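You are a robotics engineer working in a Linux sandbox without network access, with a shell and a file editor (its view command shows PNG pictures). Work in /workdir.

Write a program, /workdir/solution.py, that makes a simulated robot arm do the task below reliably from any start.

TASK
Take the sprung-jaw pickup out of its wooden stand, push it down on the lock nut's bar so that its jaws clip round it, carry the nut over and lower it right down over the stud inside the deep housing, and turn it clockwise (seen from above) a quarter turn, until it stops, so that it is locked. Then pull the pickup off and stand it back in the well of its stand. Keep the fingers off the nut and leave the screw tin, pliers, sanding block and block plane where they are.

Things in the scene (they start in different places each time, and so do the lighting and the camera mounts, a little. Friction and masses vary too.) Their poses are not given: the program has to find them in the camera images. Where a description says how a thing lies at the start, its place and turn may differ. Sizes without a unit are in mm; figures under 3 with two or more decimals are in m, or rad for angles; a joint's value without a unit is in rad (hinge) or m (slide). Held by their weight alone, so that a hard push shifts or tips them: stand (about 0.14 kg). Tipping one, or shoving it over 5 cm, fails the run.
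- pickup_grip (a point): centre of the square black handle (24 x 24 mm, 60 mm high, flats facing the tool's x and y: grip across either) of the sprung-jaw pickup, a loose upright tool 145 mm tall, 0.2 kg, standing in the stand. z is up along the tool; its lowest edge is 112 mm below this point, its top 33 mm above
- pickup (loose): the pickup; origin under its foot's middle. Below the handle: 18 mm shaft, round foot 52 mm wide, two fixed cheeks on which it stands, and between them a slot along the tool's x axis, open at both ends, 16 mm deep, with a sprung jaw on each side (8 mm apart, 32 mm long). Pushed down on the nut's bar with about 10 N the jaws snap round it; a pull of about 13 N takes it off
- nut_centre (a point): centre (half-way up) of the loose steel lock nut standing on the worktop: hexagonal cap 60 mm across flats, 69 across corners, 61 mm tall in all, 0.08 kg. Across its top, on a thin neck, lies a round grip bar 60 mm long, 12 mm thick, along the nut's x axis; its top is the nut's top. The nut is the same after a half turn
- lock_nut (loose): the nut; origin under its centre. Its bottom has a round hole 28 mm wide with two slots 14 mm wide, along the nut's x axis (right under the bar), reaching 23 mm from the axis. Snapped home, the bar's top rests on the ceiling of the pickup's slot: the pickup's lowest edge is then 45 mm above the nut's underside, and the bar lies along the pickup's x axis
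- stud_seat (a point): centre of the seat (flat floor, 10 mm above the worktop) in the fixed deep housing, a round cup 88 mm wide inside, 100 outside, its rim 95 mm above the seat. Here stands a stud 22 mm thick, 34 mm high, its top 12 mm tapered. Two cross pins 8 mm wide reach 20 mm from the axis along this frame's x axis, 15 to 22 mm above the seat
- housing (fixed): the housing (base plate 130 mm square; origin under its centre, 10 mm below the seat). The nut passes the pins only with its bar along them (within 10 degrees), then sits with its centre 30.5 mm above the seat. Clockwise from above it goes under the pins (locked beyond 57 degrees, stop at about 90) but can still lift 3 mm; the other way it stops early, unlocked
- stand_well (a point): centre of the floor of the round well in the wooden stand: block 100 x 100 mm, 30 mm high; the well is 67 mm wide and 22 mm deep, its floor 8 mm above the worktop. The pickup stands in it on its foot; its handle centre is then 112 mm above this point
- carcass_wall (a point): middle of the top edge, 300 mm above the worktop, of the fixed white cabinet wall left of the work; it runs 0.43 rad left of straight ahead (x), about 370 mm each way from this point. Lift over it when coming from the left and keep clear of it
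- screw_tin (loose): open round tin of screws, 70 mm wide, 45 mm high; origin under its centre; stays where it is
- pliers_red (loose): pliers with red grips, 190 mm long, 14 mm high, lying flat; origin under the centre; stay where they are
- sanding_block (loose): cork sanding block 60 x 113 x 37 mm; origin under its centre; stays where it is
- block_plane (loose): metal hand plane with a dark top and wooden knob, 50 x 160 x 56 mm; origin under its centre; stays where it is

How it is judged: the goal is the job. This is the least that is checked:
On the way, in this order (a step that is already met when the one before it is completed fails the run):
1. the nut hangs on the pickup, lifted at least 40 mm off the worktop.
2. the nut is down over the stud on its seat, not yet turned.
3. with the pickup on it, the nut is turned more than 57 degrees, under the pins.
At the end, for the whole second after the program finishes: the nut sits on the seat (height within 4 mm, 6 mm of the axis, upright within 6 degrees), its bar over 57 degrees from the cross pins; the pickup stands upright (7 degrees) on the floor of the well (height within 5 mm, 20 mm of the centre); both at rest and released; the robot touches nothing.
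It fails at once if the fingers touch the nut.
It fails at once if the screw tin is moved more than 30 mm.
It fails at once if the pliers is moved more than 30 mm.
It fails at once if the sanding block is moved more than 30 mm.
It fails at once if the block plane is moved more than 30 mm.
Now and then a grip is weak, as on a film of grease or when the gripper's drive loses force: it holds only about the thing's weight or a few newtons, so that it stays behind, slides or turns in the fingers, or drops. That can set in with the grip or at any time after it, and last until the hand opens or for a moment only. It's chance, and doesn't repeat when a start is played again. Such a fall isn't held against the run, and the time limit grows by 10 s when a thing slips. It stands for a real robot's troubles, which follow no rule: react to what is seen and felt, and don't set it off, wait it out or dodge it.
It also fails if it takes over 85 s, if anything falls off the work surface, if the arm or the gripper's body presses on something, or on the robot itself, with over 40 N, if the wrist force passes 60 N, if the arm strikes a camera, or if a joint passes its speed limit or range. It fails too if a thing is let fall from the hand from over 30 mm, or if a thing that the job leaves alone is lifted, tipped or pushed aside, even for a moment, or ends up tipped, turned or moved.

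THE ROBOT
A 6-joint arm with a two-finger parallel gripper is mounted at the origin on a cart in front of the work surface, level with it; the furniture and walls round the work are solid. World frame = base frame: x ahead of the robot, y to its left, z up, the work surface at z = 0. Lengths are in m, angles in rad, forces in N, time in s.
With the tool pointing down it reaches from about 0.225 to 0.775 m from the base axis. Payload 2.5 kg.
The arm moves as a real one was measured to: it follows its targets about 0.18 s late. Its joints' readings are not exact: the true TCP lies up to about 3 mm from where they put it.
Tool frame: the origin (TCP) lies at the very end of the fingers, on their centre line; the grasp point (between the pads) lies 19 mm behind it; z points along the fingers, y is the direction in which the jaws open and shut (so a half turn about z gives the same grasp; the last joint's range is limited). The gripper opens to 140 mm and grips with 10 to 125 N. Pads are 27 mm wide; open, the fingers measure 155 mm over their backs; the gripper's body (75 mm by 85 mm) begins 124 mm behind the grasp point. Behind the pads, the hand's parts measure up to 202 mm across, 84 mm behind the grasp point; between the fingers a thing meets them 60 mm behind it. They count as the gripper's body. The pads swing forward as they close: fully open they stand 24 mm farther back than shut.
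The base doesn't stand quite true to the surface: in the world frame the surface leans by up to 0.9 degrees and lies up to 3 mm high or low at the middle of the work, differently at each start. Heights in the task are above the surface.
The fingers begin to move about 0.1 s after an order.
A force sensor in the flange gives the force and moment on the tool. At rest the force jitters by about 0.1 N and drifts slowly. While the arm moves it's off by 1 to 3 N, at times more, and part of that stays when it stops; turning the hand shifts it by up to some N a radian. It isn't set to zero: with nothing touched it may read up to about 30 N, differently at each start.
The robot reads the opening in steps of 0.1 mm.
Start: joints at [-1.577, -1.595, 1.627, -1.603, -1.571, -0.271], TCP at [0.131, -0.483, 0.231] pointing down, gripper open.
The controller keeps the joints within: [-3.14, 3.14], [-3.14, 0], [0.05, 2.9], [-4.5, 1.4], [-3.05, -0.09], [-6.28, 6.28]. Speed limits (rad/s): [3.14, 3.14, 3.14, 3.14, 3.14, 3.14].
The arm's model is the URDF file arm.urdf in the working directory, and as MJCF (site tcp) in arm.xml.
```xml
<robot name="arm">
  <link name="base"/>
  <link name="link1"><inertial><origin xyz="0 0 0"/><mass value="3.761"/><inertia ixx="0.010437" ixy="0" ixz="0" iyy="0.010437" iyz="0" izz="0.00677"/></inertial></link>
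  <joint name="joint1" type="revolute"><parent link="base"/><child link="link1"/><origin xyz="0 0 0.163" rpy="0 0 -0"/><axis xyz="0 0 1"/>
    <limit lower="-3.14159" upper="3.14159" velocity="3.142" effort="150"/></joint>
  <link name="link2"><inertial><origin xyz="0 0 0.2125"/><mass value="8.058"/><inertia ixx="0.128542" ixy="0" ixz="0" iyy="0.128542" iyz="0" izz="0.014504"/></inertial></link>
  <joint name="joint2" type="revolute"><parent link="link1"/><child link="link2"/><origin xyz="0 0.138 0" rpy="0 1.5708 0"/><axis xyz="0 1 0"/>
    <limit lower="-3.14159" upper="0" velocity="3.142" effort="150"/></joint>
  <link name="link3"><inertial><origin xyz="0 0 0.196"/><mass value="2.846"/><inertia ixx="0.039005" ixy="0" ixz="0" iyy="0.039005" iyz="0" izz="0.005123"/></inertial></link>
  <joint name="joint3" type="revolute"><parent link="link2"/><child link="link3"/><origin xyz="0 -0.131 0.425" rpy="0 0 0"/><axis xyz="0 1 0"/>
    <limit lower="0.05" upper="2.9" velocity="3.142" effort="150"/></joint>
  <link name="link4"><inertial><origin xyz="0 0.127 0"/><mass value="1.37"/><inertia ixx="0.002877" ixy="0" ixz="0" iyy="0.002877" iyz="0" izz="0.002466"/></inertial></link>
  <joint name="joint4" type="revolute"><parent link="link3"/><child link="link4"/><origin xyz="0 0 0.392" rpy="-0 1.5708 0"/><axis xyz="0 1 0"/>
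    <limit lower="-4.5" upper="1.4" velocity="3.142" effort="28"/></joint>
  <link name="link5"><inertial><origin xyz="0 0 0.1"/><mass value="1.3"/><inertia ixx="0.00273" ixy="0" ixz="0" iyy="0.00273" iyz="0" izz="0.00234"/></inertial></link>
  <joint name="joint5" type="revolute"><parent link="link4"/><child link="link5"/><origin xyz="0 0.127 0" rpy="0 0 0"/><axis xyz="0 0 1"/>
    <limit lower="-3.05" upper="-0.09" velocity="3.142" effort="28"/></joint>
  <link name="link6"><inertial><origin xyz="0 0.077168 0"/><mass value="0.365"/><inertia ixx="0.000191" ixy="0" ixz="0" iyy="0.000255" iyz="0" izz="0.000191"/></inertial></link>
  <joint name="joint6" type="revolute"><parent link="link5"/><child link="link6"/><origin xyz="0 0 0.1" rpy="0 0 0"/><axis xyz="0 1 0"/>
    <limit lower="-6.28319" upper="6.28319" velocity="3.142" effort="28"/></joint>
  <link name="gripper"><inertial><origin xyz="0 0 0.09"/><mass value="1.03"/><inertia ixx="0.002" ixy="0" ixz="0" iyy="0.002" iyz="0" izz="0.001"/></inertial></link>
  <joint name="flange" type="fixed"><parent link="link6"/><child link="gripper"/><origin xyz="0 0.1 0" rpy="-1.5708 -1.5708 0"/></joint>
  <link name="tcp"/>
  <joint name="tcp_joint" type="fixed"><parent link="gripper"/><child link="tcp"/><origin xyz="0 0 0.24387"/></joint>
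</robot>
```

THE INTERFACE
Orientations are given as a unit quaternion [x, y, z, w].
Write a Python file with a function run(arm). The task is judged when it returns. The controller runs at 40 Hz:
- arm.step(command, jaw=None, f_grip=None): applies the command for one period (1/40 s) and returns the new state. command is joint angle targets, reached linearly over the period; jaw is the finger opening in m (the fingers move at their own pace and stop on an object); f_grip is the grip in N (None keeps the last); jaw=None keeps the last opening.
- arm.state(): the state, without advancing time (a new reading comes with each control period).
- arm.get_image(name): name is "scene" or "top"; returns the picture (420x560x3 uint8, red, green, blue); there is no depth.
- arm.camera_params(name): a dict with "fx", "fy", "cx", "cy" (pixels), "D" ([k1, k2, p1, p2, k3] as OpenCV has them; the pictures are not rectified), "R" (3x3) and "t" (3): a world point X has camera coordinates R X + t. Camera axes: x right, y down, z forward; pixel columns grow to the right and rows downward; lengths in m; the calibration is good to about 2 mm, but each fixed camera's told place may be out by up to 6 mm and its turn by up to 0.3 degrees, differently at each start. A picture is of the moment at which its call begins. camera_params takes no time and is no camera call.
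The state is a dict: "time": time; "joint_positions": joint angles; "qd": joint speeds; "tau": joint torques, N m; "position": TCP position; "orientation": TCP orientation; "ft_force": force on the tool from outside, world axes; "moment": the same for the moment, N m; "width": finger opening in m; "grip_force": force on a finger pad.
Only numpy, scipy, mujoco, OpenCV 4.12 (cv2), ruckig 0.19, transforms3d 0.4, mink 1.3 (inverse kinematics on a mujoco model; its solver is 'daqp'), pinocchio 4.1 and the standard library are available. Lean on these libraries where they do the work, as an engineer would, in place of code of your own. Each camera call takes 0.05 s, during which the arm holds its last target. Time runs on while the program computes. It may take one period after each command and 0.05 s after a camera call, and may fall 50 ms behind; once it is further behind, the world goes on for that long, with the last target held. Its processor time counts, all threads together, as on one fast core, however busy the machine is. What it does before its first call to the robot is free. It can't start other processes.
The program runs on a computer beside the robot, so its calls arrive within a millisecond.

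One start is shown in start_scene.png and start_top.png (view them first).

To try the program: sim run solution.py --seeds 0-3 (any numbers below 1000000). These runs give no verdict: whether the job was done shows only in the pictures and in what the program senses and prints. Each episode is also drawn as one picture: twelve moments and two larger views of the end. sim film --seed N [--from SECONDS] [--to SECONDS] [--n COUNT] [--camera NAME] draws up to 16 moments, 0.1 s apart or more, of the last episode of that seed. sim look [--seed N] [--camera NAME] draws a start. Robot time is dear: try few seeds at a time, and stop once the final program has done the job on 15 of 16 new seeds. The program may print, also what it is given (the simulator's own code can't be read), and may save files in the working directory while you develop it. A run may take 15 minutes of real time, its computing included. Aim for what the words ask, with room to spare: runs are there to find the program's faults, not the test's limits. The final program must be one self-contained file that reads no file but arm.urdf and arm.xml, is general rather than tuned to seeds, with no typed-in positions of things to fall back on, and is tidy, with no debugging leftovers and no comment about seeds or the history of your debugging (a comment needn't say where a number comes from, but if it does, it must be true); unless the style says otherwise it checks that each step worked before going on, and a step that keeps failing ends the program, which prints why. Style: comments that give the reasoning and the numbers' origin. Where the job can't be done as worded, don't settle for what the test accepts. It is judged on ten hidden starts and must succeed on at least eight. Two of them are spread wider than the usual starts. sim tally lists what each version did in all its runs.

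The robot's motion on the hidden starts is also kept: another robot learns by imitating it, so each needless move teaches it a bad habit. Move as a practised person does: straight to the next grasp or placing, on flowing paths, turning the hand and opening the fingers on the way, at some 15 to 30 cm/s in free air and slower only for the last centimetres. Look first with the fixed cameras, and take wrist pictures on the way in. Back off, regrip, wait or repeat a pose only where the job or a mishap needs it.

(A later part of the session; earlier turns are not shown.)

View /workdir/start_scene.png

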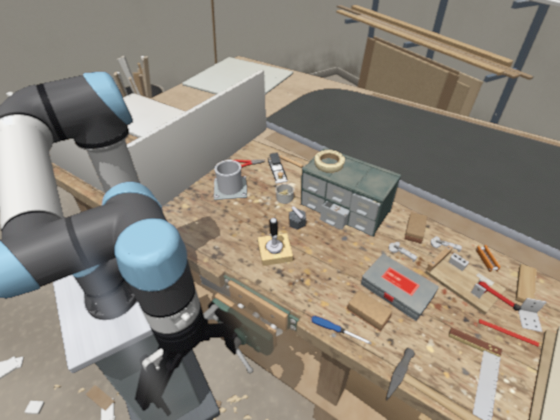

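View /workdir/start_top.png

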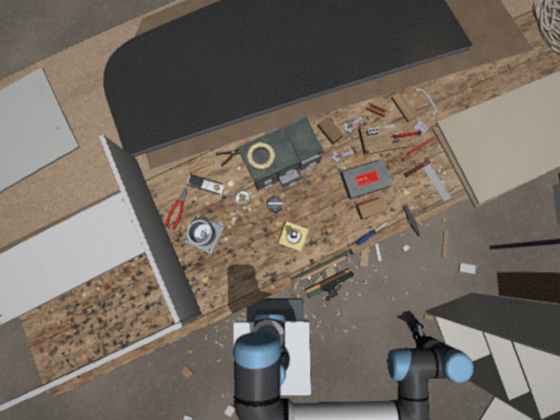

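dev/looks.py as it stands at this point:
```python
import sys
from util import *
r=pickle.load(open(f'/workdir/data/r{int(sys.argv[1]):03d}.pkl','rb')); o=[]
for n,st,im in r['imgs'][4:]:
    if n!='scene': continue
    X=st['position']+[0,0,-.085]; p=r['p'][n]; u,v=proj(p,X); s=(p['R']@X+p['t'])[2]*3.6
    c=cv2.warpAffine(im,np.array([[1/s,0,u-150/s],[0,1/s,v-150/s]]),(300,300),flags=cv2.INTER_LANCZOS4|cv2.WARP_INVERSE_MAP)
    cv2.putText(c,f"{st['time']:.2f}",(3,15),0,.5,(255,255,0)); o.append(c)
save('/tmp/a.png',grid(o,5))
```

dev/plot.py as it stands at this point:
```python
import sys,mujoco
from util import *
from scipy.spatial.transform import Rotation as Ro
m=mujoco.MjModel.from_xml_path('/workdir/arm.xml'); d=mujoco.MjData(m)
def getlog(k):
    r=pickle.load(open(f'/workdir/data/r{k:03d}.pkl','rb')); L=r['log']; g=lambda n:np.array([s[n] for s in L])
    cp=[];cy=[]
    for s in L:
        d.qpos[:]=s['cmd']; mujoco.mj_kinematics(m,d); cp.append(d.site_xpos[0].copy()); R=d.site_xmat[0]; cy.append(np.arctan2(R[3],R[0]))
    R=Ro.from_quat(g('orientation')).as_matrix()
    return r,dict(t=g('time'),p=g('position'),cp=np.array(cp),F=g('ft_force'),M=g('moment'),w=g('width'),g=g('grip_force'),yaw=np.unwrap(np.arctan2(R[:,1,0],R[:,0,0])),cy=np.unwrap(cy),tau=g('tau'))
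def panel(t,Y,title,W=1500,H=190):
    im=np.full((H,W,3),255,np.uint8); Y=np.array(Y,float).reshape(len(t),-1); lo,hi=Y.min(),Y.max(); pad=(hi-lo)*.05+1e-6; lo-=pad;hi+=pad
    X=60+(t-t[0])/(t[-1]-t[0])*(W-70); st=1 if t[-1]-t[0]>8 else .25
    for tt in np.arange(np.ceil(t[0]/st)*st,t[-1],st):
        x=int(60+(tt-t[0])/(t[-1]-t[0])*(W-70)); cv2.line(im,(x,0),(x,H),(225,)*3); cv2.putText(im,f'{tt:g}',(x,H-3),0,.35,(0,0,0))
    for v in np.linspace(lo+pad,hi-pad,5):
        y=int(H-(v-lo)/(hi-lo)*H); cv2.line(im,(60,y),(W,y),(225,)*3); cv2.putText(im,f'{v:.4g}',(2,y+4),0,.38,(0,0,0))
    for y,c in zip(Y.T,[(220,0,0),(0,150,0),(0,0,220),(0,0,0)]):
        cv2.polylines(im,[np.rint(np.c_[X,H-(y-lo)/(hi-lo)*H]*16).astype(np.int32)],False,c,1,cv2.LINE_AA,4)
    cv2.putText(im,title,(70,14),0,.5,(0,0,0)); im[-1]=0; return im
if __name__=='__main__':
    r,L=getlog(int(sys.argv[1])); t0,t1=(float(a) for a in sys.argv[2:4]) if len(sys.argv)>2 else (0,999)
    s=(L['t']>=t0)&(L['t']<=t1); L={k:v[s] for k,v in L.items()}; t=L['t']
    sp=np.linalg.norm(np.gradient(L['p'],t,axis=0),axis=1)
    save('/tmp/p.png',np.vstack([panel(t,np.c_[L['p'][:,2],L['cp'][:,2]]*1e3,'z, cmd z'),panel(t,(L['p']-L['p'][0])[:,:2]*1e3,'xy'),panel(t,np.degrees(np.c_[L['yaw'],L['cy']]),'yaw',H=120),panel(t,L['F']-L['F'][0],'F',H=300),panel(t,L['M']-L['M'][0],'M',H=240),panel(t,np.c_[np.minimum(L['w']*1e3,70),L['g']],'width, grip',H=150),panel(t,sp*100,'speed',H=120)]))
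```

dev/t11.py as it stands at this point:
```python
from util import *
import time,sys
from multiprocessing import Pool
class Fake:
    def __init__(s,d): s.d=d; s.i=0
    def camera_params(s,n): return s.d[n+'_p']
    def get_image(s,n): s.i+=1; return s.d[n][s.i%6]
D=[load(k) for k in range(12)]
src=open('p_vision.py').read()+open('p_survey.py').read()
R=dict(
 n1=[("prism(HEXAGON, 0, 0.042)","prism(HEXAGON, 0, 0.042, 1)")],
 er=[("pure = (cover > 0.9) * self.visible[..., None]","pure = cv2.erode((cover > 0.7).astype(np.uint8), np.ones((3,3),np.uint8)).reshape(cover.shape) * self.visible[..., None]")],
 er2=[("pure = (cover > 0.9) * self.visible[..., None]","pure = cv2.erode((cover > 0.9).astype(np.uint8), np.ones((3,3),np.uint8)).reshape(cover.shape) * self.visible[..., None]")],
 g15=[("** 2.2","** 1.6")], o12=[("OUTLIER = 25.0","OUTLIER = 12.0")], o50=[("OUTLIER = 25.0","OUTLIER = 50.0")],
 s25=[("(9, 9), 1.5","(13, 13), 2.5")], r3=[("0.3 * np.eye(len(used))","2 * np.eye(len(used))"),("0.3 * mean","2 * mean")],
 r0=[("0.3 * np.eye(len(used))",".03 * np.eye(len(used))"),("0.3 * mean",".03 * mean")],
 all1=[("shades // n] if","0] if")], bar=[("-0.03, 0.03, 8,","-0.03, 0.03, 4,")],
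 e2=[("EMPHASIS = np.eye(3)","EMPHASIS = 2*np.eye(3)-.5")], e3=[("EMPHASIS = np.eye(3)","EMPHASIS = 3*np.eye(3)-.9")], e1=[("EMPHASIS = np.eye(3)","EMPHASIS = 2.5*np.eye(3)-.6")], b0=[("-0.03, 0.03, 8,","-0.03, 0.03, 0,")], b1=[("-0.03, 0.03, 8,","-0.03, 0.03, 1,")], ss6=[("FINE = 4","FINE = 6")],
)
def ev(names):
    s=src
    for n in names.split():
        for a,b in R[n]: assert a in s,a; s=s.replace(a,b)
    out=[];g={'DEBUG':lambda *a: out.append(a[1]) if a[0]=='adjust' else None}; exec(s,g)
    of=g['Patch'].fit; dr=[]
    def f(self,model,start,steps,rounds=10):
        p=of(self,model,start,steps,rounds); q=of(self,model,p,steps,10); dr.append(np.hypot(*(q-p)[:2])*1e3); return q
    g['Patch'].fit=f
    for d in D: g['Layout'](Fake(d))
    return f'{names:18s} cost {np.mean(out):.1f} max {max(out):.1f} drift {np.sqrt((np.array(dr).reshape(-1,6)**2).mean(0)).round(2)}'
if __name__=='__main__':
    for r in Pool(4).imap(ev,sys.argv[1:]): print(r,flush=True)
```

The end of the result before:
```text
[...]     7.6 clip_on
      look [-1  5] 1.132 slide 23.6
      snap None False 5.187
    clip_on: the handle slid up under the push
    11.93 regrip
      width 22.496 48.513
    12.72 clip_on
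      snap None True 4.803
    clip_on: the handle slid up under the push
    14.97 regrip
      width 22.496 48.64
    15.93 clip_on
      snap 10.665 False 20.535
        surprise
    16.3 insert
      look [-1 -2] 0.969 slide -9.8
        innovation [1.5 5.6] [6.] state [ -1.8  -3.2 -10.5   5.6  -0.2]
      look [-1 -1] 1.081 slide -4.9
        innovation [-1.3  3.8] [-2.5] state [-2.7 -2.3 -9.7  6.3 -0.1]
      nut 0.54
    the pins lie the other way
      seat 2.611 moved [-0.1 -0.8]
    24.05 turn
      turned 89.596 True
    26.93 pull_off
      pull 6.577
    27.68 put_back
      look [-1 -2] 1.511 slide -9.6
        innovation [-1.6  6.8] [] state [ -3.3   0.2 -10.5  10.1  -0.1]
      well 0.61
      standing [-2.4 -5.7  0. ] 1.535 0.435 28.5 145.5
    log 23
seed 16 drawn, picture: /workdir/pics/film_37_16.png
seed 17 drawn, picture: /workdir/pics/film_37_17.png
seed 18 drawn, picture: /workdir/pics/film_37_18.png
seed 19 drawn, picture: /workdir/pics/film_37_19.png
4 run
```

```bash
cd /workdir/dev && export OPENBLAS_NUM_THREADS=1 && python3 looks.py 23 && python3 plot.py 23 3.5 25
```

View /tmp/a.png

View /tmp/p.png

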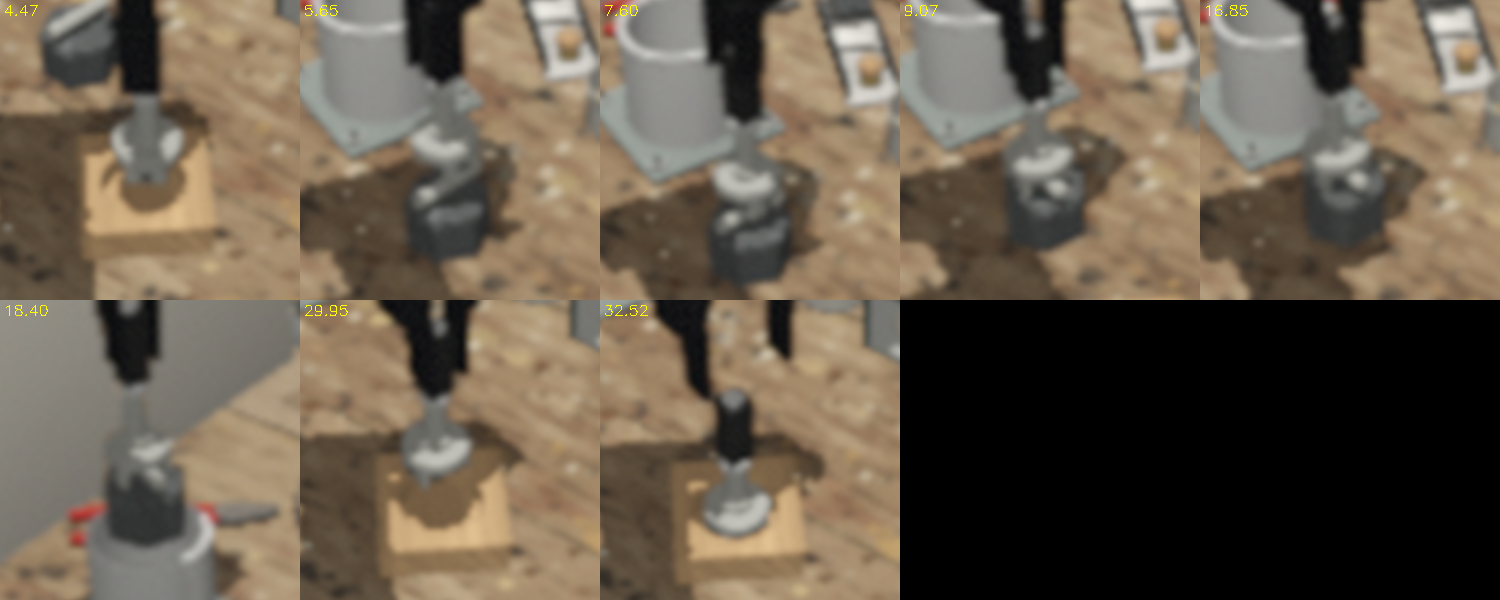

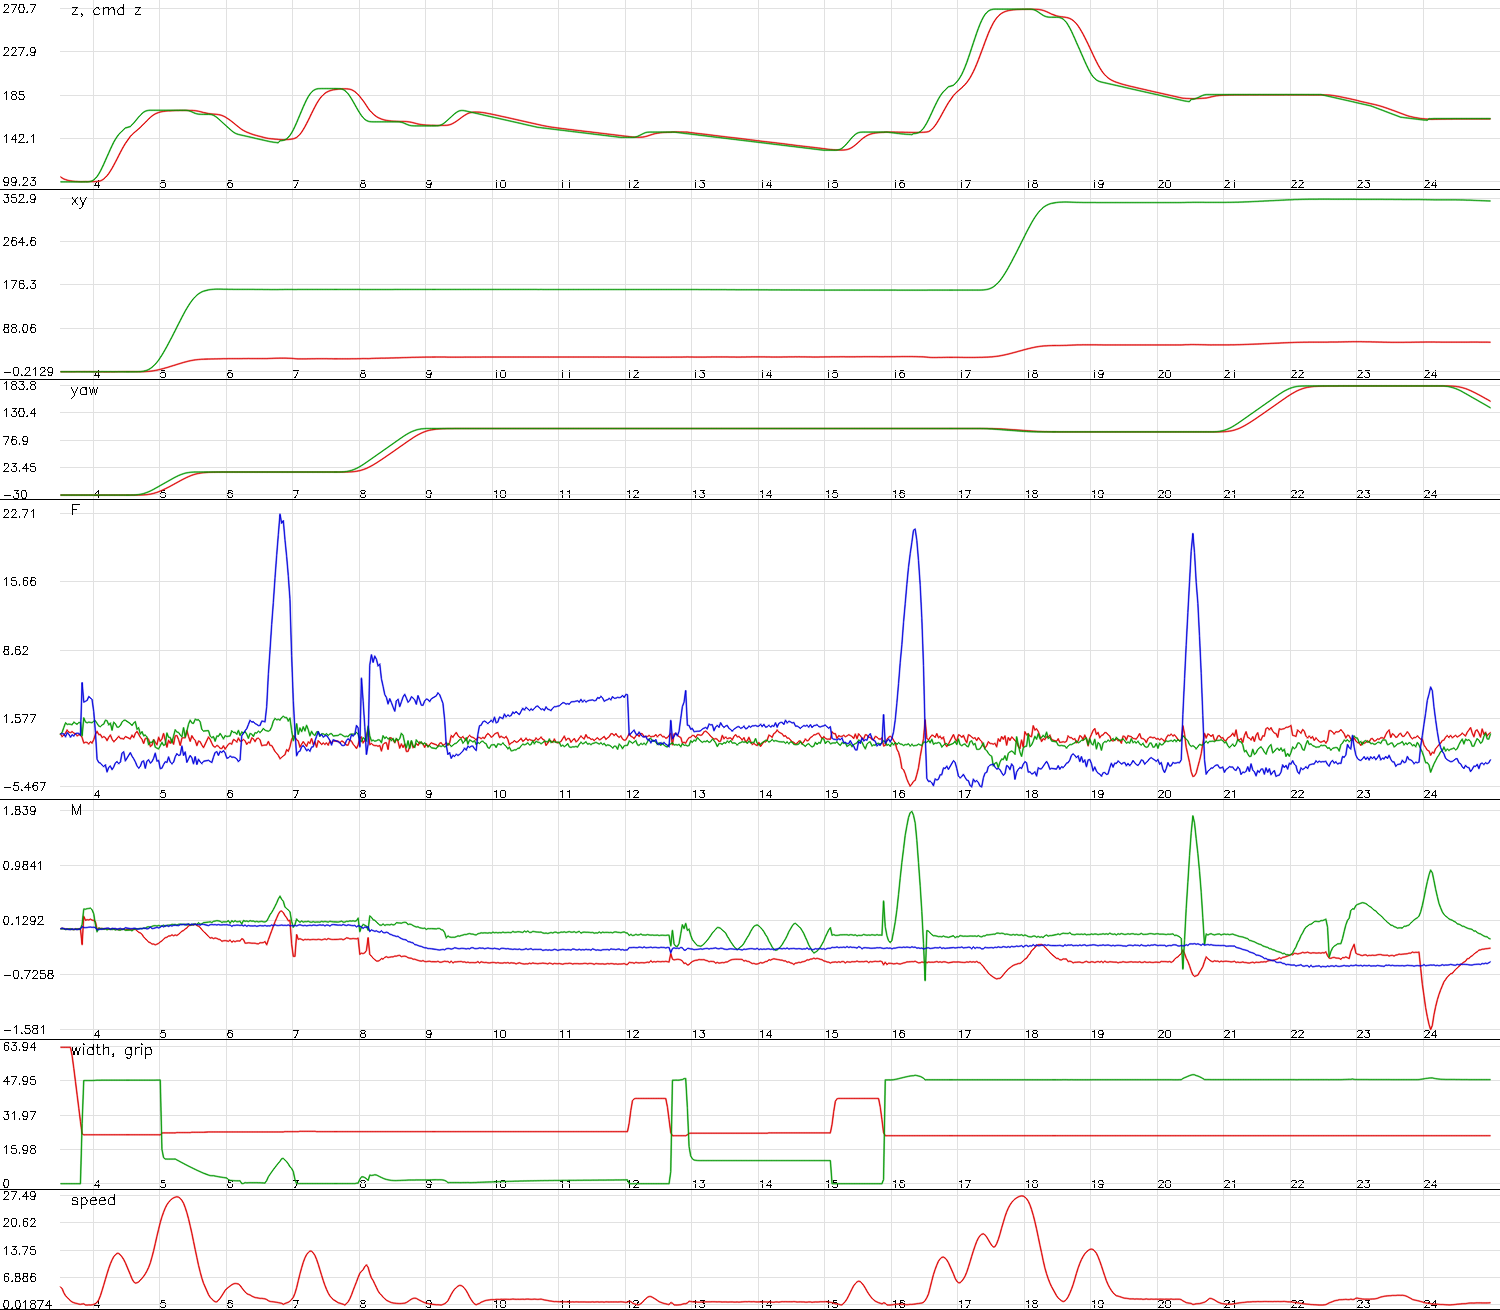

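```bash
cd /workdir/dev && export OPENBLAS_NUM_THREADS=1 && cat util.py && cat t9.py && cat t19.py
```

```text
import numpy as np, cv2, pickle
def load(k): return pickle.load(open(f'/workdir/data/g{k:03d}.pkl','rb'))
def proj(p,X):
    X=np.asarray(X,float); c=X@p['R'].T+p['t']; x=c[...,0]/c[...,2]; y=c[...,1]/c[...,2]
    r=x*x+y*y; k=p['D']; f=1+k[0]*r+k[1]*r*r
    return np.stack([p['fx']*x*f+p['cx'],p['fy']*y*f+p['cy']],-1)
def ortho(im,p,z,x0,x1,y0,y1,res):
    xs=np.arange(x1,x0,-res); ys=np.arange(y1,y0,-res)
    X,Y=np.meshgrid(xs,ys,indexing='ij')
    uv=proj(p,np.stack([X,Y,np.full_like(X,z)],-1)).astype(np.float32)
    return cv2.remap(im,uv[...,0],uv[...,1],cv2.INTER_CUBIC)
def save(n,im): cv2.imwrite(n,np.clip(im,0,255).astype(np.uint8)[...,::-1])
def grid(ims,c):
    ims=list(ims)
    while len(ims)%c: ims.append(ims[0]*0)
    return np.vstack([np.hstack(ims[i:i+c]) for i in range(0,len(ims),c)])
def overlay(pa,items,W=330,H=400,s=2):
    lab=pa.draw(items); lab=cv2.resize(lab,None,fx=s,fy=s,interpolation=cv2.INTER_NEAREST)
    big=cv2.resize(pa.picture,lab.shape[::-1],interpolation=cv2.INTER_CUBIC)*(0.5+0.5*cv2.resize(pa.visible,lab.shape[::-1]))[...,None]
    big[cv2.morphologyEx(lab,cv2.MORPH_GRADIENT,np.ones((2,2),np.uint8))>0]=(255,0,0)
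    c=np.zeros((H,W,3),np.float32); h,w=min(H,big.shape[0]),min(W,big.shape[1]); c[:h,:w]=big[:h,:w]; return c
from util import *
import time,sys
def DEBUG(*a): print(*[round(float(x),2) if isinstance(x,(float,np.floating)) else x for x in a],end=' | ')
exec(open('p_vision.py').read()); exec(open('p_survey.py').read())
class Fake:
    def __init__(s,d): s.d=d; s.i=0
    def camera_params(s,n): return s.d[n+'_p']
    def get_image(s,n): s.i+=1; return s.d[n][s.i%6]
for k in range(12):
    t=time.process_time(); L=Layout(Fake(load(k))); print('\n  ',k,round(time.process_time()-t,2),{n:(np.round(L.place[n]*1e3,1).tolist(),round(L.yaw[n]*57.3)) for n in L.place})
exec(open('t18.py').read().split('J2=')[0])
for k,lay,bg,looks in RUNS:
    cam=lay.cameras['scene']; out=[]
    for i,(st,im,y,dz) in enumerate(looks+[(looks[3][0],bg,looks[3][2],looks[3][3])]):
        foot=st['position']+[0,0,-HANG-dz]; B=[NUT.at(foot-SNAPPED*UP,y)]
        pa=Patch(cam,im,B,6,[PICKUP_BELOW_HAND.at(foot,y)]); out.append(pa.match(B,2)[1])
    print(k,'present %.2f %.2f'%tuple(out[2:4]),' absent %.2f %.2f %.2f'%(out[0],out[4],out[5]),'on table %.2f'%out[1])
```

```bash
cd /workdir/dev && export OPENBLAS_NUM_THREADS=1 && cat > t20.py <<'E'
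from util import *
import sys
def DEBUG(*a): pass
exec(open('full.py').read())
class Fake:
    def __init__(s,r): s.r=r; s.i=-1
    def camera_params(s,n): return s.r['p'][n]
    def get_image(s,n): s.i+=1; assert s.r['imgs'][s.i][0]==n; return s.r['imgs'][s.i][2]
def getrun(k):
    r=pickle.load(open(f'/workdir/data/r{k:03d}.pkl','rb')); return r,Layout(Fake(r))
def yawof(st):
    x=Rotation.from_quat(st['orientation']).apply([1,0,0]); return np.arctan2(x[1],x[0])
if __name__=='__main__':
    r,L=getrun(23); cam=L.cameras['scene']; o=[]
    print(cam.centre)
    for i in (4,5):
        n,st,im=r['imgs'][i]; yaw=yawof(st); foot=st['position']-HANG*UP
        shift,score=match_pickup(cam,im,L.background,foot,yaw,False); print(shift,score)
        behind=[NUT.at(L.place['nut'],L.yaw['nut'])]
        f=lambda p:behind+[PICKUP_BELOW_HAND.at([*p,foot[2]],yaw)]
        for s in ([0,0],cam.level_shift(foot,shift+[0,.6])[:2],[-2e-3,-6e-3],[0,8e-3]):
            start=foot[:2]+s; pa=Patch(cam,im,f(start)[1:],hidden_by=[FINGERS.at(foot,yaw)])
            p=pa.fit(f,start,[.001,.001],9); print(i,np.round(np.array(s)*1e3,1),np.round((p-foot[:2])*1e3,1),round(Patch(cam,im,f(foot[:2])[1:],hidden_by=[FINGERS.at(foot,yaw)]).misfit(f(p)),1))
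            o.append(overlay(Patch(cam,im,f(foot[:2])[1:],8),f(p),370,480,3))
    save('/tmp/a.png',grid(o,4))
E
python3 t20.py
```

View /tmp/a.png

```text
[ 0.12412632 -0.80805047  0.93909867]
[0 0] 1.7009981
4 [0. 0.] [-1.  -5.2] 110.3
4 [-1.3 -2.4] [-1.  -5.4] 109.4
4 [-2. -6.] [-2.  -7.2] 110.9
4 [0. 8.] [ 1.1 -1.8] 109.0
[ 0 -2] 1.3303248
5 [0. 0.] [ 1.6 -0.4] 41.6
5 [3.4 6.8] [3.9 6.7] 42.7
5 [-2. -6.] [ 1.6 -0.1] 41.5
5 [0. 8.] [2.6 8.3] 43.7
```

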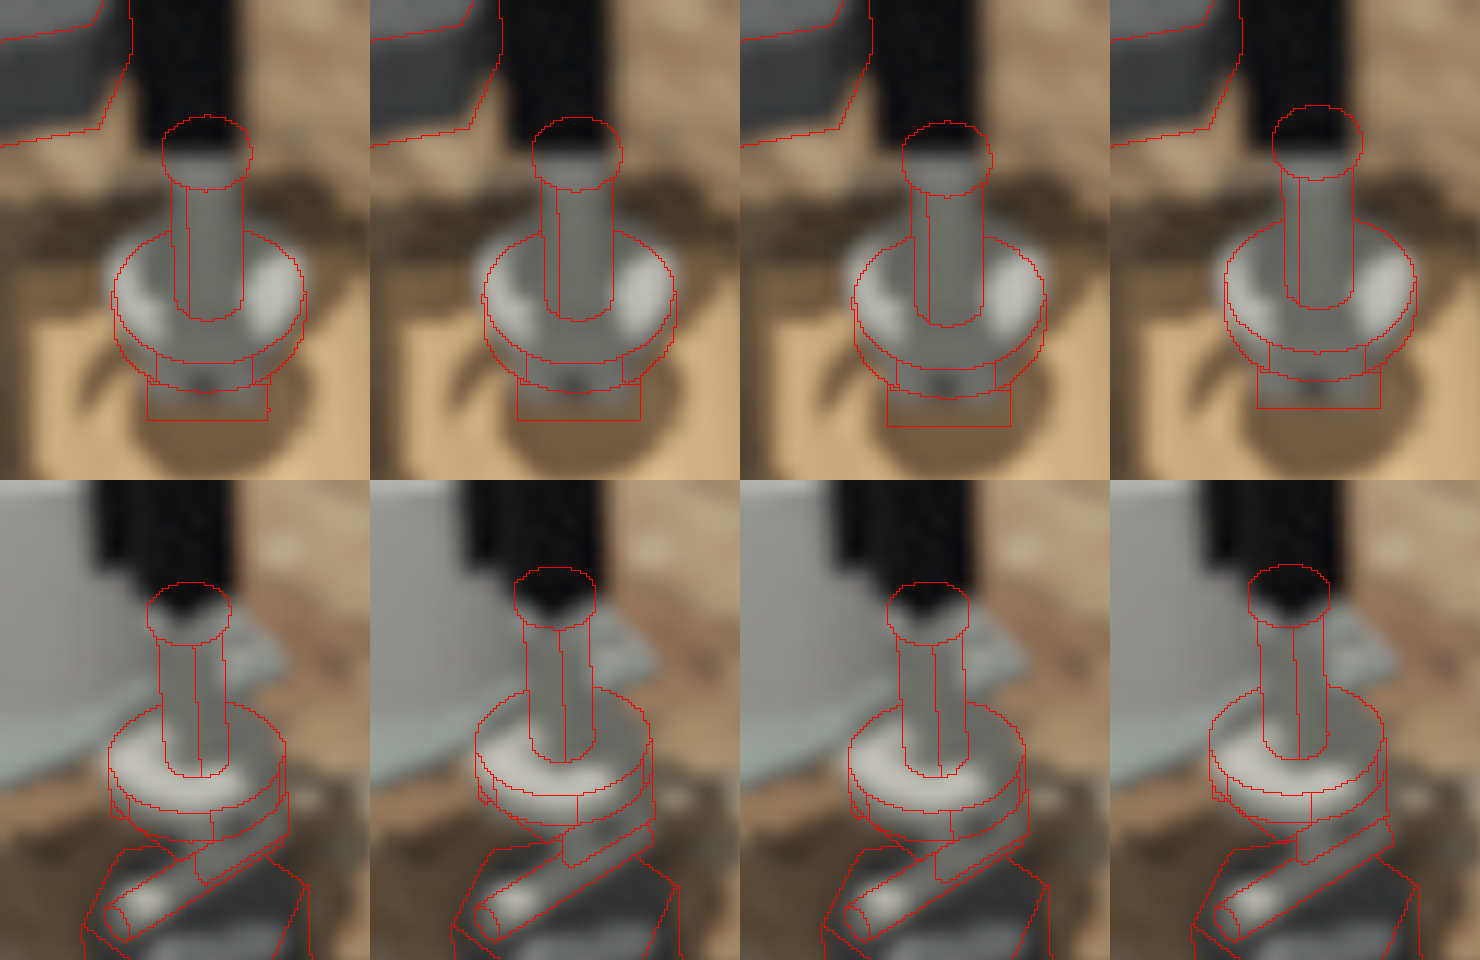

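```bash
cd /workdir/dev && cat t18.py; ls ../data; grep -nE "^seed [0-9]+: |\[spec\]|log [0-9]+|clip_on:|insert:|put_back:|pull_off:|turn:|weakened|Stopped" all_runs.txt | cut -c1-130
```

```text
from plot import *
from multiprocessing import Pool
def DEBUG(*a): pass
exec(open('p_vision.py').read()); exec(open('p_survey.py').read()); exec(open('p_held2.py').read())
np.set_printoptions(suppress=True,precision=1,linewidth=220)
def emph(l,c): m=np.full((3,3),1/3); return l*m+c*(np.eye(3)-m)
RUNS=[]
for k in (2,3,5,6,9,10,11,12,13,14,15):
    r,L=getlog(k)
    class Fake:
        i=0
        def camera_params(s,n): return r['p'][n]
        def get_image(s,n): s.i+=1; return r['imgs'][s.i-1][2]
    lay=Layout(Fake()); I=[(st,im) for n,st,im in r['imgs'][4:] if n=='scene']
    if k==15: I=I[2:]
    if k in(2,3): I=I[:4]+I[5:]
    T=[s['time'] for s,_ in I]; zmin=lambda a,b:L['p'][(L['t']>T[a])&(L['t']<T[b]),2].min()
    dn=zmin(1,2)+.0004-HANG-SNAPPED-lay.place['nut'][2]; dh=zmin(3,4)+.0003-HANG-SNAPPED-SEAT-lay.place['housing'][2]
    RUNS.append((k,lay,r['imgs'][3][2],[(st,im,np.interp(st['time'],L['t'],L['yaw']),dz) for (st,im),dz in zip(I,(0,dn,dn,dh,0))]))
J2=(prism(box(0.03,0.003,0.0188),0,0.016,0),prism(box(0.03,0.003,-0.0188),0,0.016,0),prism(box(0.03,0.004,0.007),0.002,0.016,0),prism(box(0.03,0.004,-0.007),0.002,0.016,0))
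def uni(*p):
    S=Shape(*p); S.labels=[1]*len(S.labels); return S
SH=dict(cur=PICKUP_BELOW_HAND,uni=uni(*JAW_PARTS,FOOT_PART,*SHAFT_PARTS),uni2=uni(*J2,FOOT_PART,*SHAFT_PARTS),uni3=uni(*J2,FOOT_PART,prism(disc(.046),.026,.028),*SHAFT_PARTS),cur2=Shape(*J2,FOOT_PART,*SHAFT_PARTS))
def ev(v):
    name,e,withnut,rounds,start=v; Patch.EMPHASIS=emph(*e); S=SH[name]; RES=[]
    for k,lay,bg,looks in RUNS:
        cam=lay.cameras['scene']; A=[];b=[];V=[]
        for i,(st,im,y,dz) in enumerate(looks):
            tcp=st['position']; foot=tcp+[0,0,-HANG-dz]; nut=i in(2,3)
            sh,sc=match_held(cam,im,bg,foot,y,nut); p0=foot[:2]+cam.level_shift(foot,sh+[0,start])[:2]
            pre=[NUT.at(lay.place['nut'],lay.yaw['nut'])] if i==1 and withnut else []
            if nut: M=lambda p:[NUT.at([*p[:2],foot[2]-SNAPPED],y),S.at([*p[:2],foot[2]]+p[2]*rot_z(y)[:,0],y)]; p0=np.r_[p0,0]
            else: M=lambda p:pre+[S.at([*p[:2],foot[2]],y)]
            pa=Patch(cam,im,M(p0)[len(pre):],4,[FINGERS.at(foot,y)]); p=pa.fit(M,p0,[.001]*len(p0),rounds)
            q=p[:2]+(p[2]*rot_z(y)[:2,0] if nut else 0)
            A.append(np.c_[np.eye(2),rot_z(y)[:2,0]]); b.append((q-tcp[:2])*1e3); u=(foot-cam.centre)[:2]; V.append(u/np.linalg.norm(u))
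        A=np.vstack(A+[[0,0,.2]]); b=np.r_[np.hstack(b),0]; res=(b-A@np.linalg.lstsq(A,b,rcond=None)[0])[:-1].reshape(-1,2)
        RES.append([[a@u,a@[u[1],-u[0]]] for a,u in zip(res,V)])
    RES=np.array(RES)
    return f'{str(v):40s} rms {np.sqrt((RES**2).mean((0,1)))} max {abs(RES).max():.1f} bias/look {RES[...,0].mean(0)} sd {RES[...,0].std(0)}'
if __name__=='__main__':
    for s in Pool(4).imap(ev,eval(sys.argv[1])): print(s,flush=True)
g000.pkl
g001.pkl
g002.pkl
g003.pkl
g004.pkl
g005.pkl
g006.pkl
g007.pkl
g008.pkl
g009.pkl
g010.pkl
g011.pkl
r000.pkl
r001.pkl
r002.pkl
r003.pkl
r004.pkl
r005.pkl
r006.pkl
r007.pkl
r008.pkl
r009.pkl
r010.pkl
r011.pkl
r012.pkl
r013.pkl
r014.pkl
r015.pkl
r016.pkl
r017.pkl
r018.pkl
r019.pkl
r020.pkl
r021.pkl
r022.pkl
r023.pkl
1:seed 5: ran (22.67 s, 0.24 s of it while the program computed)
36:    log 10
37:seed 6: ran (23.82 s, 0.17 s of it while the program computed)
72:    log 11
73:seed 7: ran (24.54 s, 0.37 s of it while the program computed)
108:    log 12
109:seed 8: ran (25.92 s, 0.5 s of it while the program computed)
144:    log 13
145:seed 9: ran (25.52 s, 0.29 s of it while the program computed)
160:    clip_on: the pickup slid out of the fingers
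187:    log 15
188:seed 10: ran (25.28 s, 0.28 s of it while the program computed)
223:    log 14
231:seed 12: ran (44.28 s, 0.33 s of it while the program computed)
234:       [spec] {'step': 'clip_on', 't': 1.7, 'n': 2, 'hide': 1}
254:    clip_on: the jaws missed the bar
259:    clip_on: the jaws missed the bar
281:    log 19
282:seed 13: ran (26.01 s, 0.28 s of it while the program computed)
285:       [spec] {'step': 'insert', 't': 0, 'n': 1.0, 'hide': 1}
307:    insert: the pickup slid out of the fingers
327:    log 17
328:seed 14: ran (26.22 s, 0.38 s of it while the program computed)
331:       [spec] {'step': 'insert', 't': 3, 'n': 2.2, 'hide': 1}
360:    pull_off: the pickup slid out of the fingers
372:    log 16
373:seed 15: ran (27.64 s, 0.24 s of it while the program computed)
376:       [spec] {'step': 'turn', 't': 1, 'n': 2, 'hide': 1}
405:    pull_off: the pickup slid out of the fingers
417:    log 18
423:seed 16: ran (29.8 s, 0.3 s of it while the program computed)
426:       [spec] {'code': 'self.pin_yaw+=QUARTER; self.slot=QUARTER'}
448:    clip_on: the jaws missed the bar
470:    log 22
471:seed 17: ran (25.45 s, 0.33 s of it while the program computed)
474:       [spec] {'code': 'self.grasp_yaw-=QUARTER'}
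512:    log 20
513:seed 18: ran (26.04 s, 0.29 s of it while the program computed)
516:       [spec] {'step': 'clip_on', 't': 1.5, 'n': 1.5}
532:    clip_on: the grip did not hold the pickup
559:    log 21
560:seed 19: ran (33.93 s, 0.33 s of it while the program computed)
563:       [spec] {'step': 'clip_on', 't': 1.0, 'n': 1.5, 'hide': 1}
588:    clip_on: the jaws missed the bar
592:    clip_on: the handle slid up under the push
597:    clip_on: the handle slid up under the push
620:    log 23
```

```bash
cd /workdir/dev && sed -n 231,470p all_runs.txt | grep -vE "scores|^    (housing|stand|nut) [0-9]|printed|drawn|peaks" | cut -c1-110
```

```text
seed 12: ran (44.28 s, 0.33 s of it while the program computed)
       [spec] {'step': 'clip_on', 't': 1.7, 'n': 2, 'hide': 1}
    adjust 6.8 [-0.4  6.6 -7.8] 0.9
    pins [2.28 1.33] [1.16 0.95]
    {'housing': ([397.8, 225.8, -2.8], -30), 'stand': ([470.4, -157.4, 0.7], -18), 'pickup': ([470.7, -159.5, 
    0.53 grasp
      width 23.236 48.512
    3.58 clip_on
      look [ 0 -1] 1.741 slide -5.0
      slot 0.796
        innovation [ 1.5 -0.2] [] state [ 0.6  0.5 -0.4  0.2  0. ]
       [inject] {'step': 'clip_on', 't': 1.7, 'n': 2, 'hide': 1} 5.28
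      look [1 0] 1.297 slide -0.1
        innovation [ 0.5 -2.5] [] state [ 1.3 -0.6 -1.  -0.  -0. ]
      snap None
      nut again [-3.8  9.6] 11.309 0.181
    clip_on: the jaws missed the bar
    13.63 clip_on
      look [ 0 -4] 1.07 slide -19.2
      snap None
      nut again [-2.4 10.6] 9.303 0.194
    clip_on: the jaws missed the bar
    22.36 clip_on
      look [ 0 -5] 0.903 slide -24.0
      snap -11.14
    27.08 let_go
    27.23 grasp
      width 22.94 48.778
    28.38 insert
      look [ 0 -1] 1.171 slide -4.8
        innovation [0.4 1.3] [1.6] state [ 1.4 -0.   0.1 -0.   0.1]
      look [ 0 -1] 1.019 slide -4.3
        innovation [0.9 0.7] [1.3] state [1.8 0.2 0.4 0.1 0.1]
      seat -0.069 moved [-0.1 -0. ]
    34.31 turn
      turned 89.239 True
    37.21 pull_off
      pull 5.483
    37.96 put_back
      look [-1  0] 1.675 slide -0.0
        innovation [-3.5 -0.5] [] state [-0.4  1.3  0.3  1.8  0. ]
      well 0.146
      standing [-2.4 -1.4] 0.598 27.5 172.0 off well [-2.7 -1.3]
    log 19
seed 13: ran (26.01 s, 0.28 s of it while the program computed)
       [spec] {'step': 'insert', 't': 0, 'n': 1.0, 'hide': 1}
    adjust 6.4 [-0.1  0.9  4. ] 1.0
    pins [2.8  1.77] [1.69 0.73]
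    {'housing': ([510.1, 199.1, 0.8], -40), 'stand': ([507.3, -168.0, -0.7], -14), 'pickup': ([509.7, -168.7, 
    0.48 grasp
      width 22.94 48.536
    3.63 clip_on
      look [ 0 -1] 1.716 slide -4.9
      slot 0.851
        innovation [0.5 0.2] [] state [ 0.3  0.3 -0.2 -0.   0. ]
      look [ 0 -1] 1.506 slide -4.7
        innovation [0.8 0.1] [] state [ 0.4  0.5 -0.2  0.3 -0. ]
      snap -0.259
    7.46 insert
       [inject] {'step': 'insert', 't': 0, 'n': 1.0, 'hide': 1} 7.48
      look [ 0 -1] 1.25 slide -4.7
        innovation [0.7 0.5] [-0.3] state [ 0.4  0.6  0.   0.5 -0.1]
    insert: the pickup slid out of the fingers
    8.61 find_pickup
      standing [1.1 1.7] 0.549 27.0 148.5 off well [ 21.  168.7]
    8.98 grasp
      width 22.94 48.743
    10.46 insert
      look [ 0 -1] 1.262 slide -4.7
        innovation [-0.7  1.7] [0.5] state [ 0.2  1.2  0.  -0.2  0.2]
      look [0 0] 1.479 slide 0.0
        innovation [ 0.7 -1. ] [0.] state [ 0.3  0.9 -0.2  0.1  0.2]
      seat 0.249 moved [-0.1  0. ]
    16.08 turn
      turned 89.244 True
    18.98 pull_off
      pull 6.788
    19.73 put_back
      look [ 0 -1] 1.811 slide -4.8
        innovation [-0.5  0.5] [] state [ 0.   1.4 -0.3  0.1  0.2]
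      well 0.351
      standing [ 1.1 -1.9] 0.592 31.0 169.5 off well [ 1.1 -1.9]
    log 17
seed 14: ran (26.22 s, 0.38 s of it while the program computed)
       [spec] {'step': 'insert', 't': 3, 'n': 2.2, 'hide': 1}
    adjust 3.3 [-0. -0. -0.] 0.8
    pins [2.33 2.52] [1.88 0.76]
    {'housing': ([584.7, 172.4, -0.0], 18), 'stand': ([628.8, -121.8, -0.0], 21), 'pickup': ([628.9, -119.2, -
    0.57 grasp
      width 22.94 48.972
    4.17 clip_on
      look [-1 -1] 1.663 slide -4.5
      slot 0.525
        innovation [-1.5  3.3] [] state [-1.5  2.6 -0.1  0.   0.1]
      look [ 0 -2] 1.537 slide -9.3
        innovation [1.5 5.2] [] state [-2.8  3.4  1.   1.8 -0.2]
      snap -0.076
    7.85 insert
      look [ 0 -1] 1.065 slide -4.6
        innovation [ 0.3 -1.1] [2.] state [-2.4  3.4  1.   1.4 -0.2]
      look [ 0 -1] 1.425 slide -4.4
        innovation [-1.6  1.8] [0.6] state [-2.4  4.8  1.2  0.2 -0.2]
       [inject] {'step': 'insert', 't': 3, 'n': 2.2, 'hide': 1} 10.85
      seat -0.161 moved [0.2 0.3]
    13.6 turn
      turned 90.676 True
    16.6 pull_off
      pull 0.121
    pull_off: the pickup slid out of the fingers
    18.12 find_pickup
      standing [0.5 0.2] 0.411 57.0 126.0 off well [-44.  294.6]
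    18.5 grasp
      width 22.94 48.757
    19.93 pull_off
      pull 6.282
    20.68 put_back
      look [0 1] 1.689 slide 4.7
        innovation [-3.9 -8.3] [] state [-5.   2.  -2.6  2.5 -0.3]
      well 5.461
      standing [3.8 3.6] 0.316 57.0 111.0 off well [3.7 3.8]
    log 16
seed 15: ran (27.64 s, 0.24 s of it while the program computed)
       [spec] {'step': 'turn', 't': 1, 'n': 2, 'hide': 1}
    adjust 17.7 [-0.2  1.8 11.9] 1.8
    pins [3.04 2.59] [0.55 1.43]
    {'housing': ([520.2, -172.1, -3.0], -13), 'stand': ([611.6, 207.9, 1.6], -27), 'pickup': ([615.0, 209.0, 1
    0.44 grasp
      width 22.94 48.88
    4.84 clip_on
      look [0 0] 1.519 slide 0.0
      slot 0.834
        innovation [-0.1 -1.7] [] state [-0.4 -1.2 -0.4  0.1 -0.1]
      look [ 0 -1] 1.335 slide -4.6
        innovation [-1.8  0.1] [] state [-1.3 -1.1 -0.6 -0.1  0. ]
      snap -0.492
    8.99 insert
      look [ 0 -1] 1.245 slide -4.6
        innovation [-0.8  0.7] [-0.7] state [-1.7 -1.2 -0.2 -0.1  0. ]
      look [ 0 -1] 1.543 slide -4.1
        innovation [-0.5 -0.5] [-0.6] state [-2.  -1.3 -0.3  0.   0. ]
      seat -0.037 moved [0. 0.]
    14.42 turn
       [inject] {'step': 'turn', 't': 1, 'n': 2, 'hide': 1} 15.44
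      turned 89.239 True
    17.32 pull_off
      pull 0.12
    pull_off: the pickup slid out of the fingers
    18.84 find_pickup
      standing [-2.  -0.7] 0.531 28.0 200.0 off well [ -94.  -381.4]
    19.22 grasp
      width 22.94 48.508
    20.64 pull_off
      pull 7.348
    21.39 put_back
      look [ 0 -2] 1.555 slide -9.6
        innovation [3. 2.] [] state [-0.1 -1.2  0.7 -0.6  0.1]
      well 1.065
      standing [-1.4 -0.8] 0.404 29.5 167.0 off well [-1.5 -0.8]
    log 18
4 run
seed 16: ran (29.8 s, 0.3 s of it while the program computed)
       [spec] {'code': 'self.pin_yaw+=QUARTER; self.slot=QUARTER'}
    adjust 6.4 0.9
    pins 0.594
    {'housing': ([461.1, 134.9, -0.2], 28), 'stand': ([540.1, -214.3, 1.0], -9), 'pickup': ([542.6, -215.6, 1.
    0.5 grasp
      width 23.088 48.571
    3.65 clip_on
      look [ 0 -1] 1.381 slide -5.0
        innovation [-1.  -1.8] [] state [-1.  -1.3 -0.3  0.  -0.1]
      look [ 1 -2] 1.331 slide -9.7
        innovation [3.8 1.5] [] state [ 2.  -2.1  0.5 -1.5  0. ]
      snap 14.636 False 20.902
      refit [-0.6 -0.2] -1.053 0.537
    clip_on: the jaws missed the bar
    7.62 clip_on
      look [ 0 -2] 1.39 slide -9.7
        innovation [1.6 2.6] [] state [ 1.2 -0.7  0.9  0.3 -0.1]
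      snap -0.441 True 11.412
    11.25 insert
      look [ 0 -1] 1.188 slide -4.9
        innovation [2.9 1.4] [-2.2] state [ 1.3 -0.3  1.3  1.  -0.3]
      look [0 0] 1.388 slide 0.0
        innovation [ 0.9 -4.6] [-2.6] state [ 1.3 -1.6  0.4  1.7 -0.1]
      nut 0.671
    the pins lie the other way
      seat -0.182 moved [-0.3 -0.2]
    19.6 turn
      turned 92.106 True
    22.7 pull_off
      pull 6.774
    23.45 put_back
      look [ 0 -1] 1.556 slide -4.9
        innovation [-0.1 -0.2] [] state [-1.1 -1.3 -0.4  0.2 -0.1]
      well -0.181
      standing [-0.7 -0.5  0. ] 1.651 0.547 25.0 151.0
    log 22
```

```bash
cd /workdir/dev && export OPENBLAS_NUM_THREADS=1 && nproc && cat > t21.py <<'E'
from plot import *
from multiprocessing import Pool
def DEBUG(*a): pass
exec(open('full.py').read())
np.set_printoptions(suppress=True,precision=1,linewidth=220)
def emph(l,c): m=np.full((3,3),1/3); return l*m+c*(np.eye(3)-m)
RUNS=[]
SEL={2:[0,1,2,3,5],3:[0,1,2,3,5],15:[2,3,4,5,6],16:[0,1,2,3,6],17:[0,1,4,5,6],18:[0,1,2,3,6],19:[0,1,None,None,None],22:[0,3,4,5,6],23:[0,1,None,None,None]}
for k in (2,3,5,6,9,10,11,12,13,14,15,16,17,18,19,20,21,22,23):
    r,L=getlog(k)
    class Fake:
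        i=0
        def camera_params(s,n): return r['p'][n]
        def get_image(s,n): s.i+=1; return r['imgs'][s.i-1][2]
    lay=Layout(Fake()); A=[(st,im) for n,st,im in r['imgs'][4:] if n=='scene']
    if k in (16,18): SEL[k][4]=len(A)-2
    I=[A[i] if i is not None else None for i in SEL.get(k,range(5))]
    T=[s and s[0]['time'] for s in I]; zmin=lambda a,b:L['p'][(L['t']>T[a])&(L['t']<T[b]),2].min()
    dn=dh=0
    if I[2]: dn=zmin(1,2)+.0004-HANG-SNAPPED-lay.place['nut'][2]; dh=zmin(3,4)+.0003-HANG-SNAPPED-SEAT-lay.place['housing'][2]
    if k==17: dn=0
    RUNS.append((k,lay,[(i,s[0],s[1],np.interp(s[0]['time'],L['t'],L['yaw']),dz,QUARTER*(k==20)) for i,(s,dz) in enumerate(zip(I,(0,dn,dn,dh,0))) if s]))
def bodies(i,foot,y,S=None):
    S=S or PICKUP_BELOW_HAND
    if i in(2,3): return lambda p:[NUT.at([*p[:2],foot[2]-SNAPPED],y),S.at([*p[:2],foot[2]]+p[2]*rot_z(y)[:,0],y)]
    return lambda p:[S.at([*p[:2],foot[2]],y)]
def cur(lay,i,im,foot,yh,y,rounds=9,start=.6,P=None,S=None,usematch=True):
    cam=lay.cameras['scene']; nut=i in(2,3); M=bodies(i,foot,y,S)
    sh,sc=match_pickup(cam,im,lay.background,foot,y,nut); p0=foot[:2]+cam.level_shift(foot,sh*usematch+[0,start])[:2]
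    if nut: p0=np.r_[p0,0]
    pre=[NUT.at(lay.place['nut'],lay.yaw['nut'])] if i<2 else []
    pa=(P or Patch)(cam,im,M(p0),4,[FINGERS.at(foot,yh)]); p=pa.fit(lambda q:pre+M(q),p0,[.001]*len(p0),rounds)
    return p[:2]+(p[2]*rot_z(y)[:2,0] if nut else 0)
def ev(v,detail=False):
    f=eval('lambda *a:'+v); RES=np.full((len(RUNS),5,2),np.nan); RAW=RES.copy()
    for j,(k,lay,looks) in enumerate(RUNS):
        cam=lay.cameras['scene']; A=[];b=[];V=[]
        for i,st,im,yh,dz,sl in looks:
            tcp=st['position']; foot=tcp+[0,0,-HANG-dz]
            q=f(lay,i,im,foot,yh,yh+sl)
            A.append(np.c_[np.eye(2),rot_z(yh)[:2,0]]); b.append((q-tcp[:2])*1e3); u=(foot-cam.centre)[:2]; V.append(u/np.linalg.norm(u))
        for l,a,u in zip(looks,b,V): RAW[j,l[0]]=a@u,a@[u[1],-u[0]]
        A=np.vstack(A+[[0,0,.4]]); b=np.r_[np.hstack(b),0]; res=(b-A@np.linalg.lstsq(A,b,rcond=None)[0])[:-1].reshape(-1,2)
        for l,a,u in zip(looks,res,V): RES[j,l[0]]=a@u,a@[u[1],-u[0]]
    s=f'{v:60s} rms {np.round(np.sqrt(np.nanmean(RES**2,(0,1))),2).tolist()} max {np.nanmax(abs(RES)):.1f} bias/look {np.nanmean(RES[...,0],0)} sd {np.nanstd(RES[...,0],0)} raw {np.nanmean(RAW[...,0]):.1f} {np.nanstd(RAW[...,0]):.1f}'
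    if detail: s+='\n'+'\n'.join(f'{R[0]} {a[:,0]} {a[:,1]}' for R,a in zip(RUNS,RAW))
    return s
if __name__=='__main__':
    print(ev('cur(*a)',True))
E
python3 t21.py
```

```text
4
cur(*a)                                                      rms [1.24, 0.97] max 5.1 bias/look [-0.5  0.2  0.6 -0.3 -0.2] sd [1.2 1.1 1.  0.9 1.6] raw 0.1 3.3
2 [1.3 0.8 2.7 2.4 4.4] [-2.8 -3.1 -1.9 -1.6 -2.4]
3 [0.1 2.9 2.5 0.9 4.4] [ 0.6 -2.7 -2.8 -1.4  1.5]
5 [-5.3 -4.3 -3.6 -6.4 -9.4] [1.2 2.5 2.5 2.9 0.1]
6 [-1.2  1.8  1.3 -2.9 -7.6] [-0.7 -3.2 -3.2  0.4 -4.8]
9 [0.9 0.8 1.  0.3 0.6] [-0.2 -0.4  0.5  0.1  0.3]
10 [-3.5 -4.2 -3.  -4.3 -3.9] [0.9 1.  1.1 1.8 0.3]
11 [0.9 0.7 1.2 0.4 1.1] [-0.2 -0.4  0.7  0.2 -0.1]
12 [-1.5 -4.5 -0.5 -5.1 -0.2] [ 1.7 -1.4 -0.1  2.3  0.4]
13 [-5.1 -0.7 -2.5 -1.9  7.5] [ 1.4 -0.7 -0.7 -1.1  4.6]
14 [ 2.3  1.3  2.2 -0.   4.3] [-0.3 -2.8 -3.  -2.1  0.7]
15 [2.6 2.9 2.1 3.1 6. ] [-0.1 -0.9 -0.9 -0.2 -0.9]
16 [ 1.4  5.7  5.6  3.5 -5.9] [-3.2 -3.9 -3.2 -4.2 -3.3]
17 [0.2 0.6 1.8 3.  0.9] [ 0.2  0.7 -1.   0.2 -0.6]
18 [-1.8 -1.6 -2.4 -2.5  0.8] [ 0.5 -1.3 -1.9 -1.7  0.5]
19 [ 0.3 -1.5  nan  nan  nan] [1.2 2.2 nan nan nan]
20 [ 6.   4.   5.6  0.5 -2.3] [-1.4 -3.3 -3.9 -3.8  0.9]
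21 [-0.3  1.5  1.7  0.5  2.3] [0.7 1.  0.7 3.1 0.4]
22 [-1.8  0.1  1.3 -2.4 -2.1] [-0.3  1.8  2.3  2.2  0. ]
23 [-5.3  7.7  nan  nan  nan] [1.6 0.7 nan nan nan]
```

```bash
cd /workdir/dev && export OPENBLAS_NUM_THREADS=1 && cat > t22.py <<'E'
exec(open('t21.py').read().split("if __name__")[0])
def mk(l=.4,c=2.8,g=0,out=40.,sig=1.0,L0=10):
    class P(Patch):
        EMPHASIS=emph(l,c); OUTLIER=out
        def __init__(s,*a,**k):
            Patch.__init__(s,*a,**k)
            lum=cv2.GaussianBlur(255*(s.picture[...,1]/255)**2.2,(0,0),sig)
            s.gain=((60+L0)/(lum+L0))**g
        def explain(s,b):
            e,ch=Patch.explain(s,b); G=s.gain[...,None]
            return e*G,(lambda m:ch(m)*G)
    return P
def uni(*p):
    S=Shape(*p); S.labels=[1]*len(S.labels); return S
U=uni(*JAW_PARTS,FOOT_PART,*SHAFT_PARTS)
if __name__=='__main__':
    for s in Pool(4).imap(ev,sys.argv[1:]): print(s,flush=True)
E
time python3 t22.py "cur(*a,rounds=20)" "cur(*a,usematch=False,start=0)" "cur(*a,P=mk(g=.5))" "cur(*a,P=mk(g=1))" "cur(*a,P=mk(l=.1))" "cur(*a,P=mk(l=.1,g=1))" "cur(*a,P=mk(l=.1,g=1),S=U)" "cur(*a,P=mk(g=1),S=U)" "cur(*a,P=mk(l=.2,c=4,g=1),rounds=20)" "cur(*a,P=mk(l=.2,c=4,g=1),rounds=20,S=U)" "cur(*a,P=mk(l=.8,c=4,g=1),rounds=20,S=U)" "cur(*a,P=mk(l=.8,c=4,g=1),rounds=20)"
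```

```text
cur(*a,rounds=20)                                            rms [1.42, 1.05] max 5.9 bias/look [-0.4  0.2  0.7 -0.3 -0.4] sd [1.3 1.1 1.4 1.1 1.9] raw -0.5 3.5
cur(*a,usematch=False,start=0)                               rms [1.08, 0.94] max 4.1 bias/look [-0.5  0.1  0.6 -0.2 -0.1] sd [0.8 1.  1.1 0.7 1.3] raw -0.1 2.8
cur(*a,P=mk(g=.5))                                           rms [1.3, 0.94] max 4.9 bias/look [-0.5 -0.1  0.7 -0.  -0.2] sd [1.3 1.2 1.  1.  1.6] raw 0.0 3.4
cur(*a,P=mk(g=1))                                            rms [1.36, 0.94] max 5.0 bias/look [-0.5 -0.4  0.7  0.4 -0.2] sd [1.4 1.3 0.9 0.9 1.7] raw -0.0 3.3
cur(*a,P=mk(l=.1))                                           rms [1.16, 1.1] max 4.8 bias/look [-0.3  0.3  0.6 -0.6 -0.1] sd [1.1 0.9 1.  0.8 1.5] raw 0.0 3.2
cur(*a,P=mk(l=.1,g=1))                                       rms [1.42, 0.99] max 5.5 bias/look [-0.3  0.   0.6 -0.2 -0.3] sd [1.6 1.3 0.9 1.1 1.8] raw -0.3 3.4
cur(*a,P=mk(l=.1,g=1),S=U)                                   rms [1.24, 0.93] max 3.7 bias/look [ 0.2  0.1  0.2 -0.9  0.3] sd [1.1 0.9 1.2 1.  1.5] raw 0.5 3.3
cur(*a,P=mk(g=1),S=U)                                        rms [1.26, 0.88] max 4.4 bias/look [-0.2  0.1  0.2 -0.2  0.1] sd [1.3 1.2 1.2 0.9 1.5] raw 1.1 3.4
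cur(*a,P=mk(l=.2,c=4,g=1),rounds=20)                         rms [1.58, 1.06] max 6.6 bias/look [-0.5 -0.2  1.  -0.3 -0. ] sd [1.7 1.5 1.1 1.2 1.7] raw -0.9 3.3
cur(*a,P=mk(l=.2,c=4,g=1),rounds=20,S=U)                     rms [1.21, 0.97] max 3.8 bias/look [ 0.2 -0.   0.3 -0.9  0.3] sd [0.9 0.9 1.2 1.  1.5] raw 0.1 3.3
cur(*a,P=mk(l=.8,c=4,g=1),rounds=20,S=U)                     rms [1.34, 0.91] max 4.1 bias/look [-0.2 -0.2  0.4 -0.2  0.2] sd [1.3 1.4 1.2 1.1 1.5] raw 0.7 3.5
cur(*a,P=mk(l=.8,c=4,g=1),rounds=20)                         rms [1.57, 0.96] max 5.9 bias/look [-0.9 -0.2  0.8  0.5 -0.2] sd [1.5 1.3 1.5 1.2 1.7] raw -0.4 3.4

real	0m44.051s
user	1m52.726s
sys	0m0.627s
```

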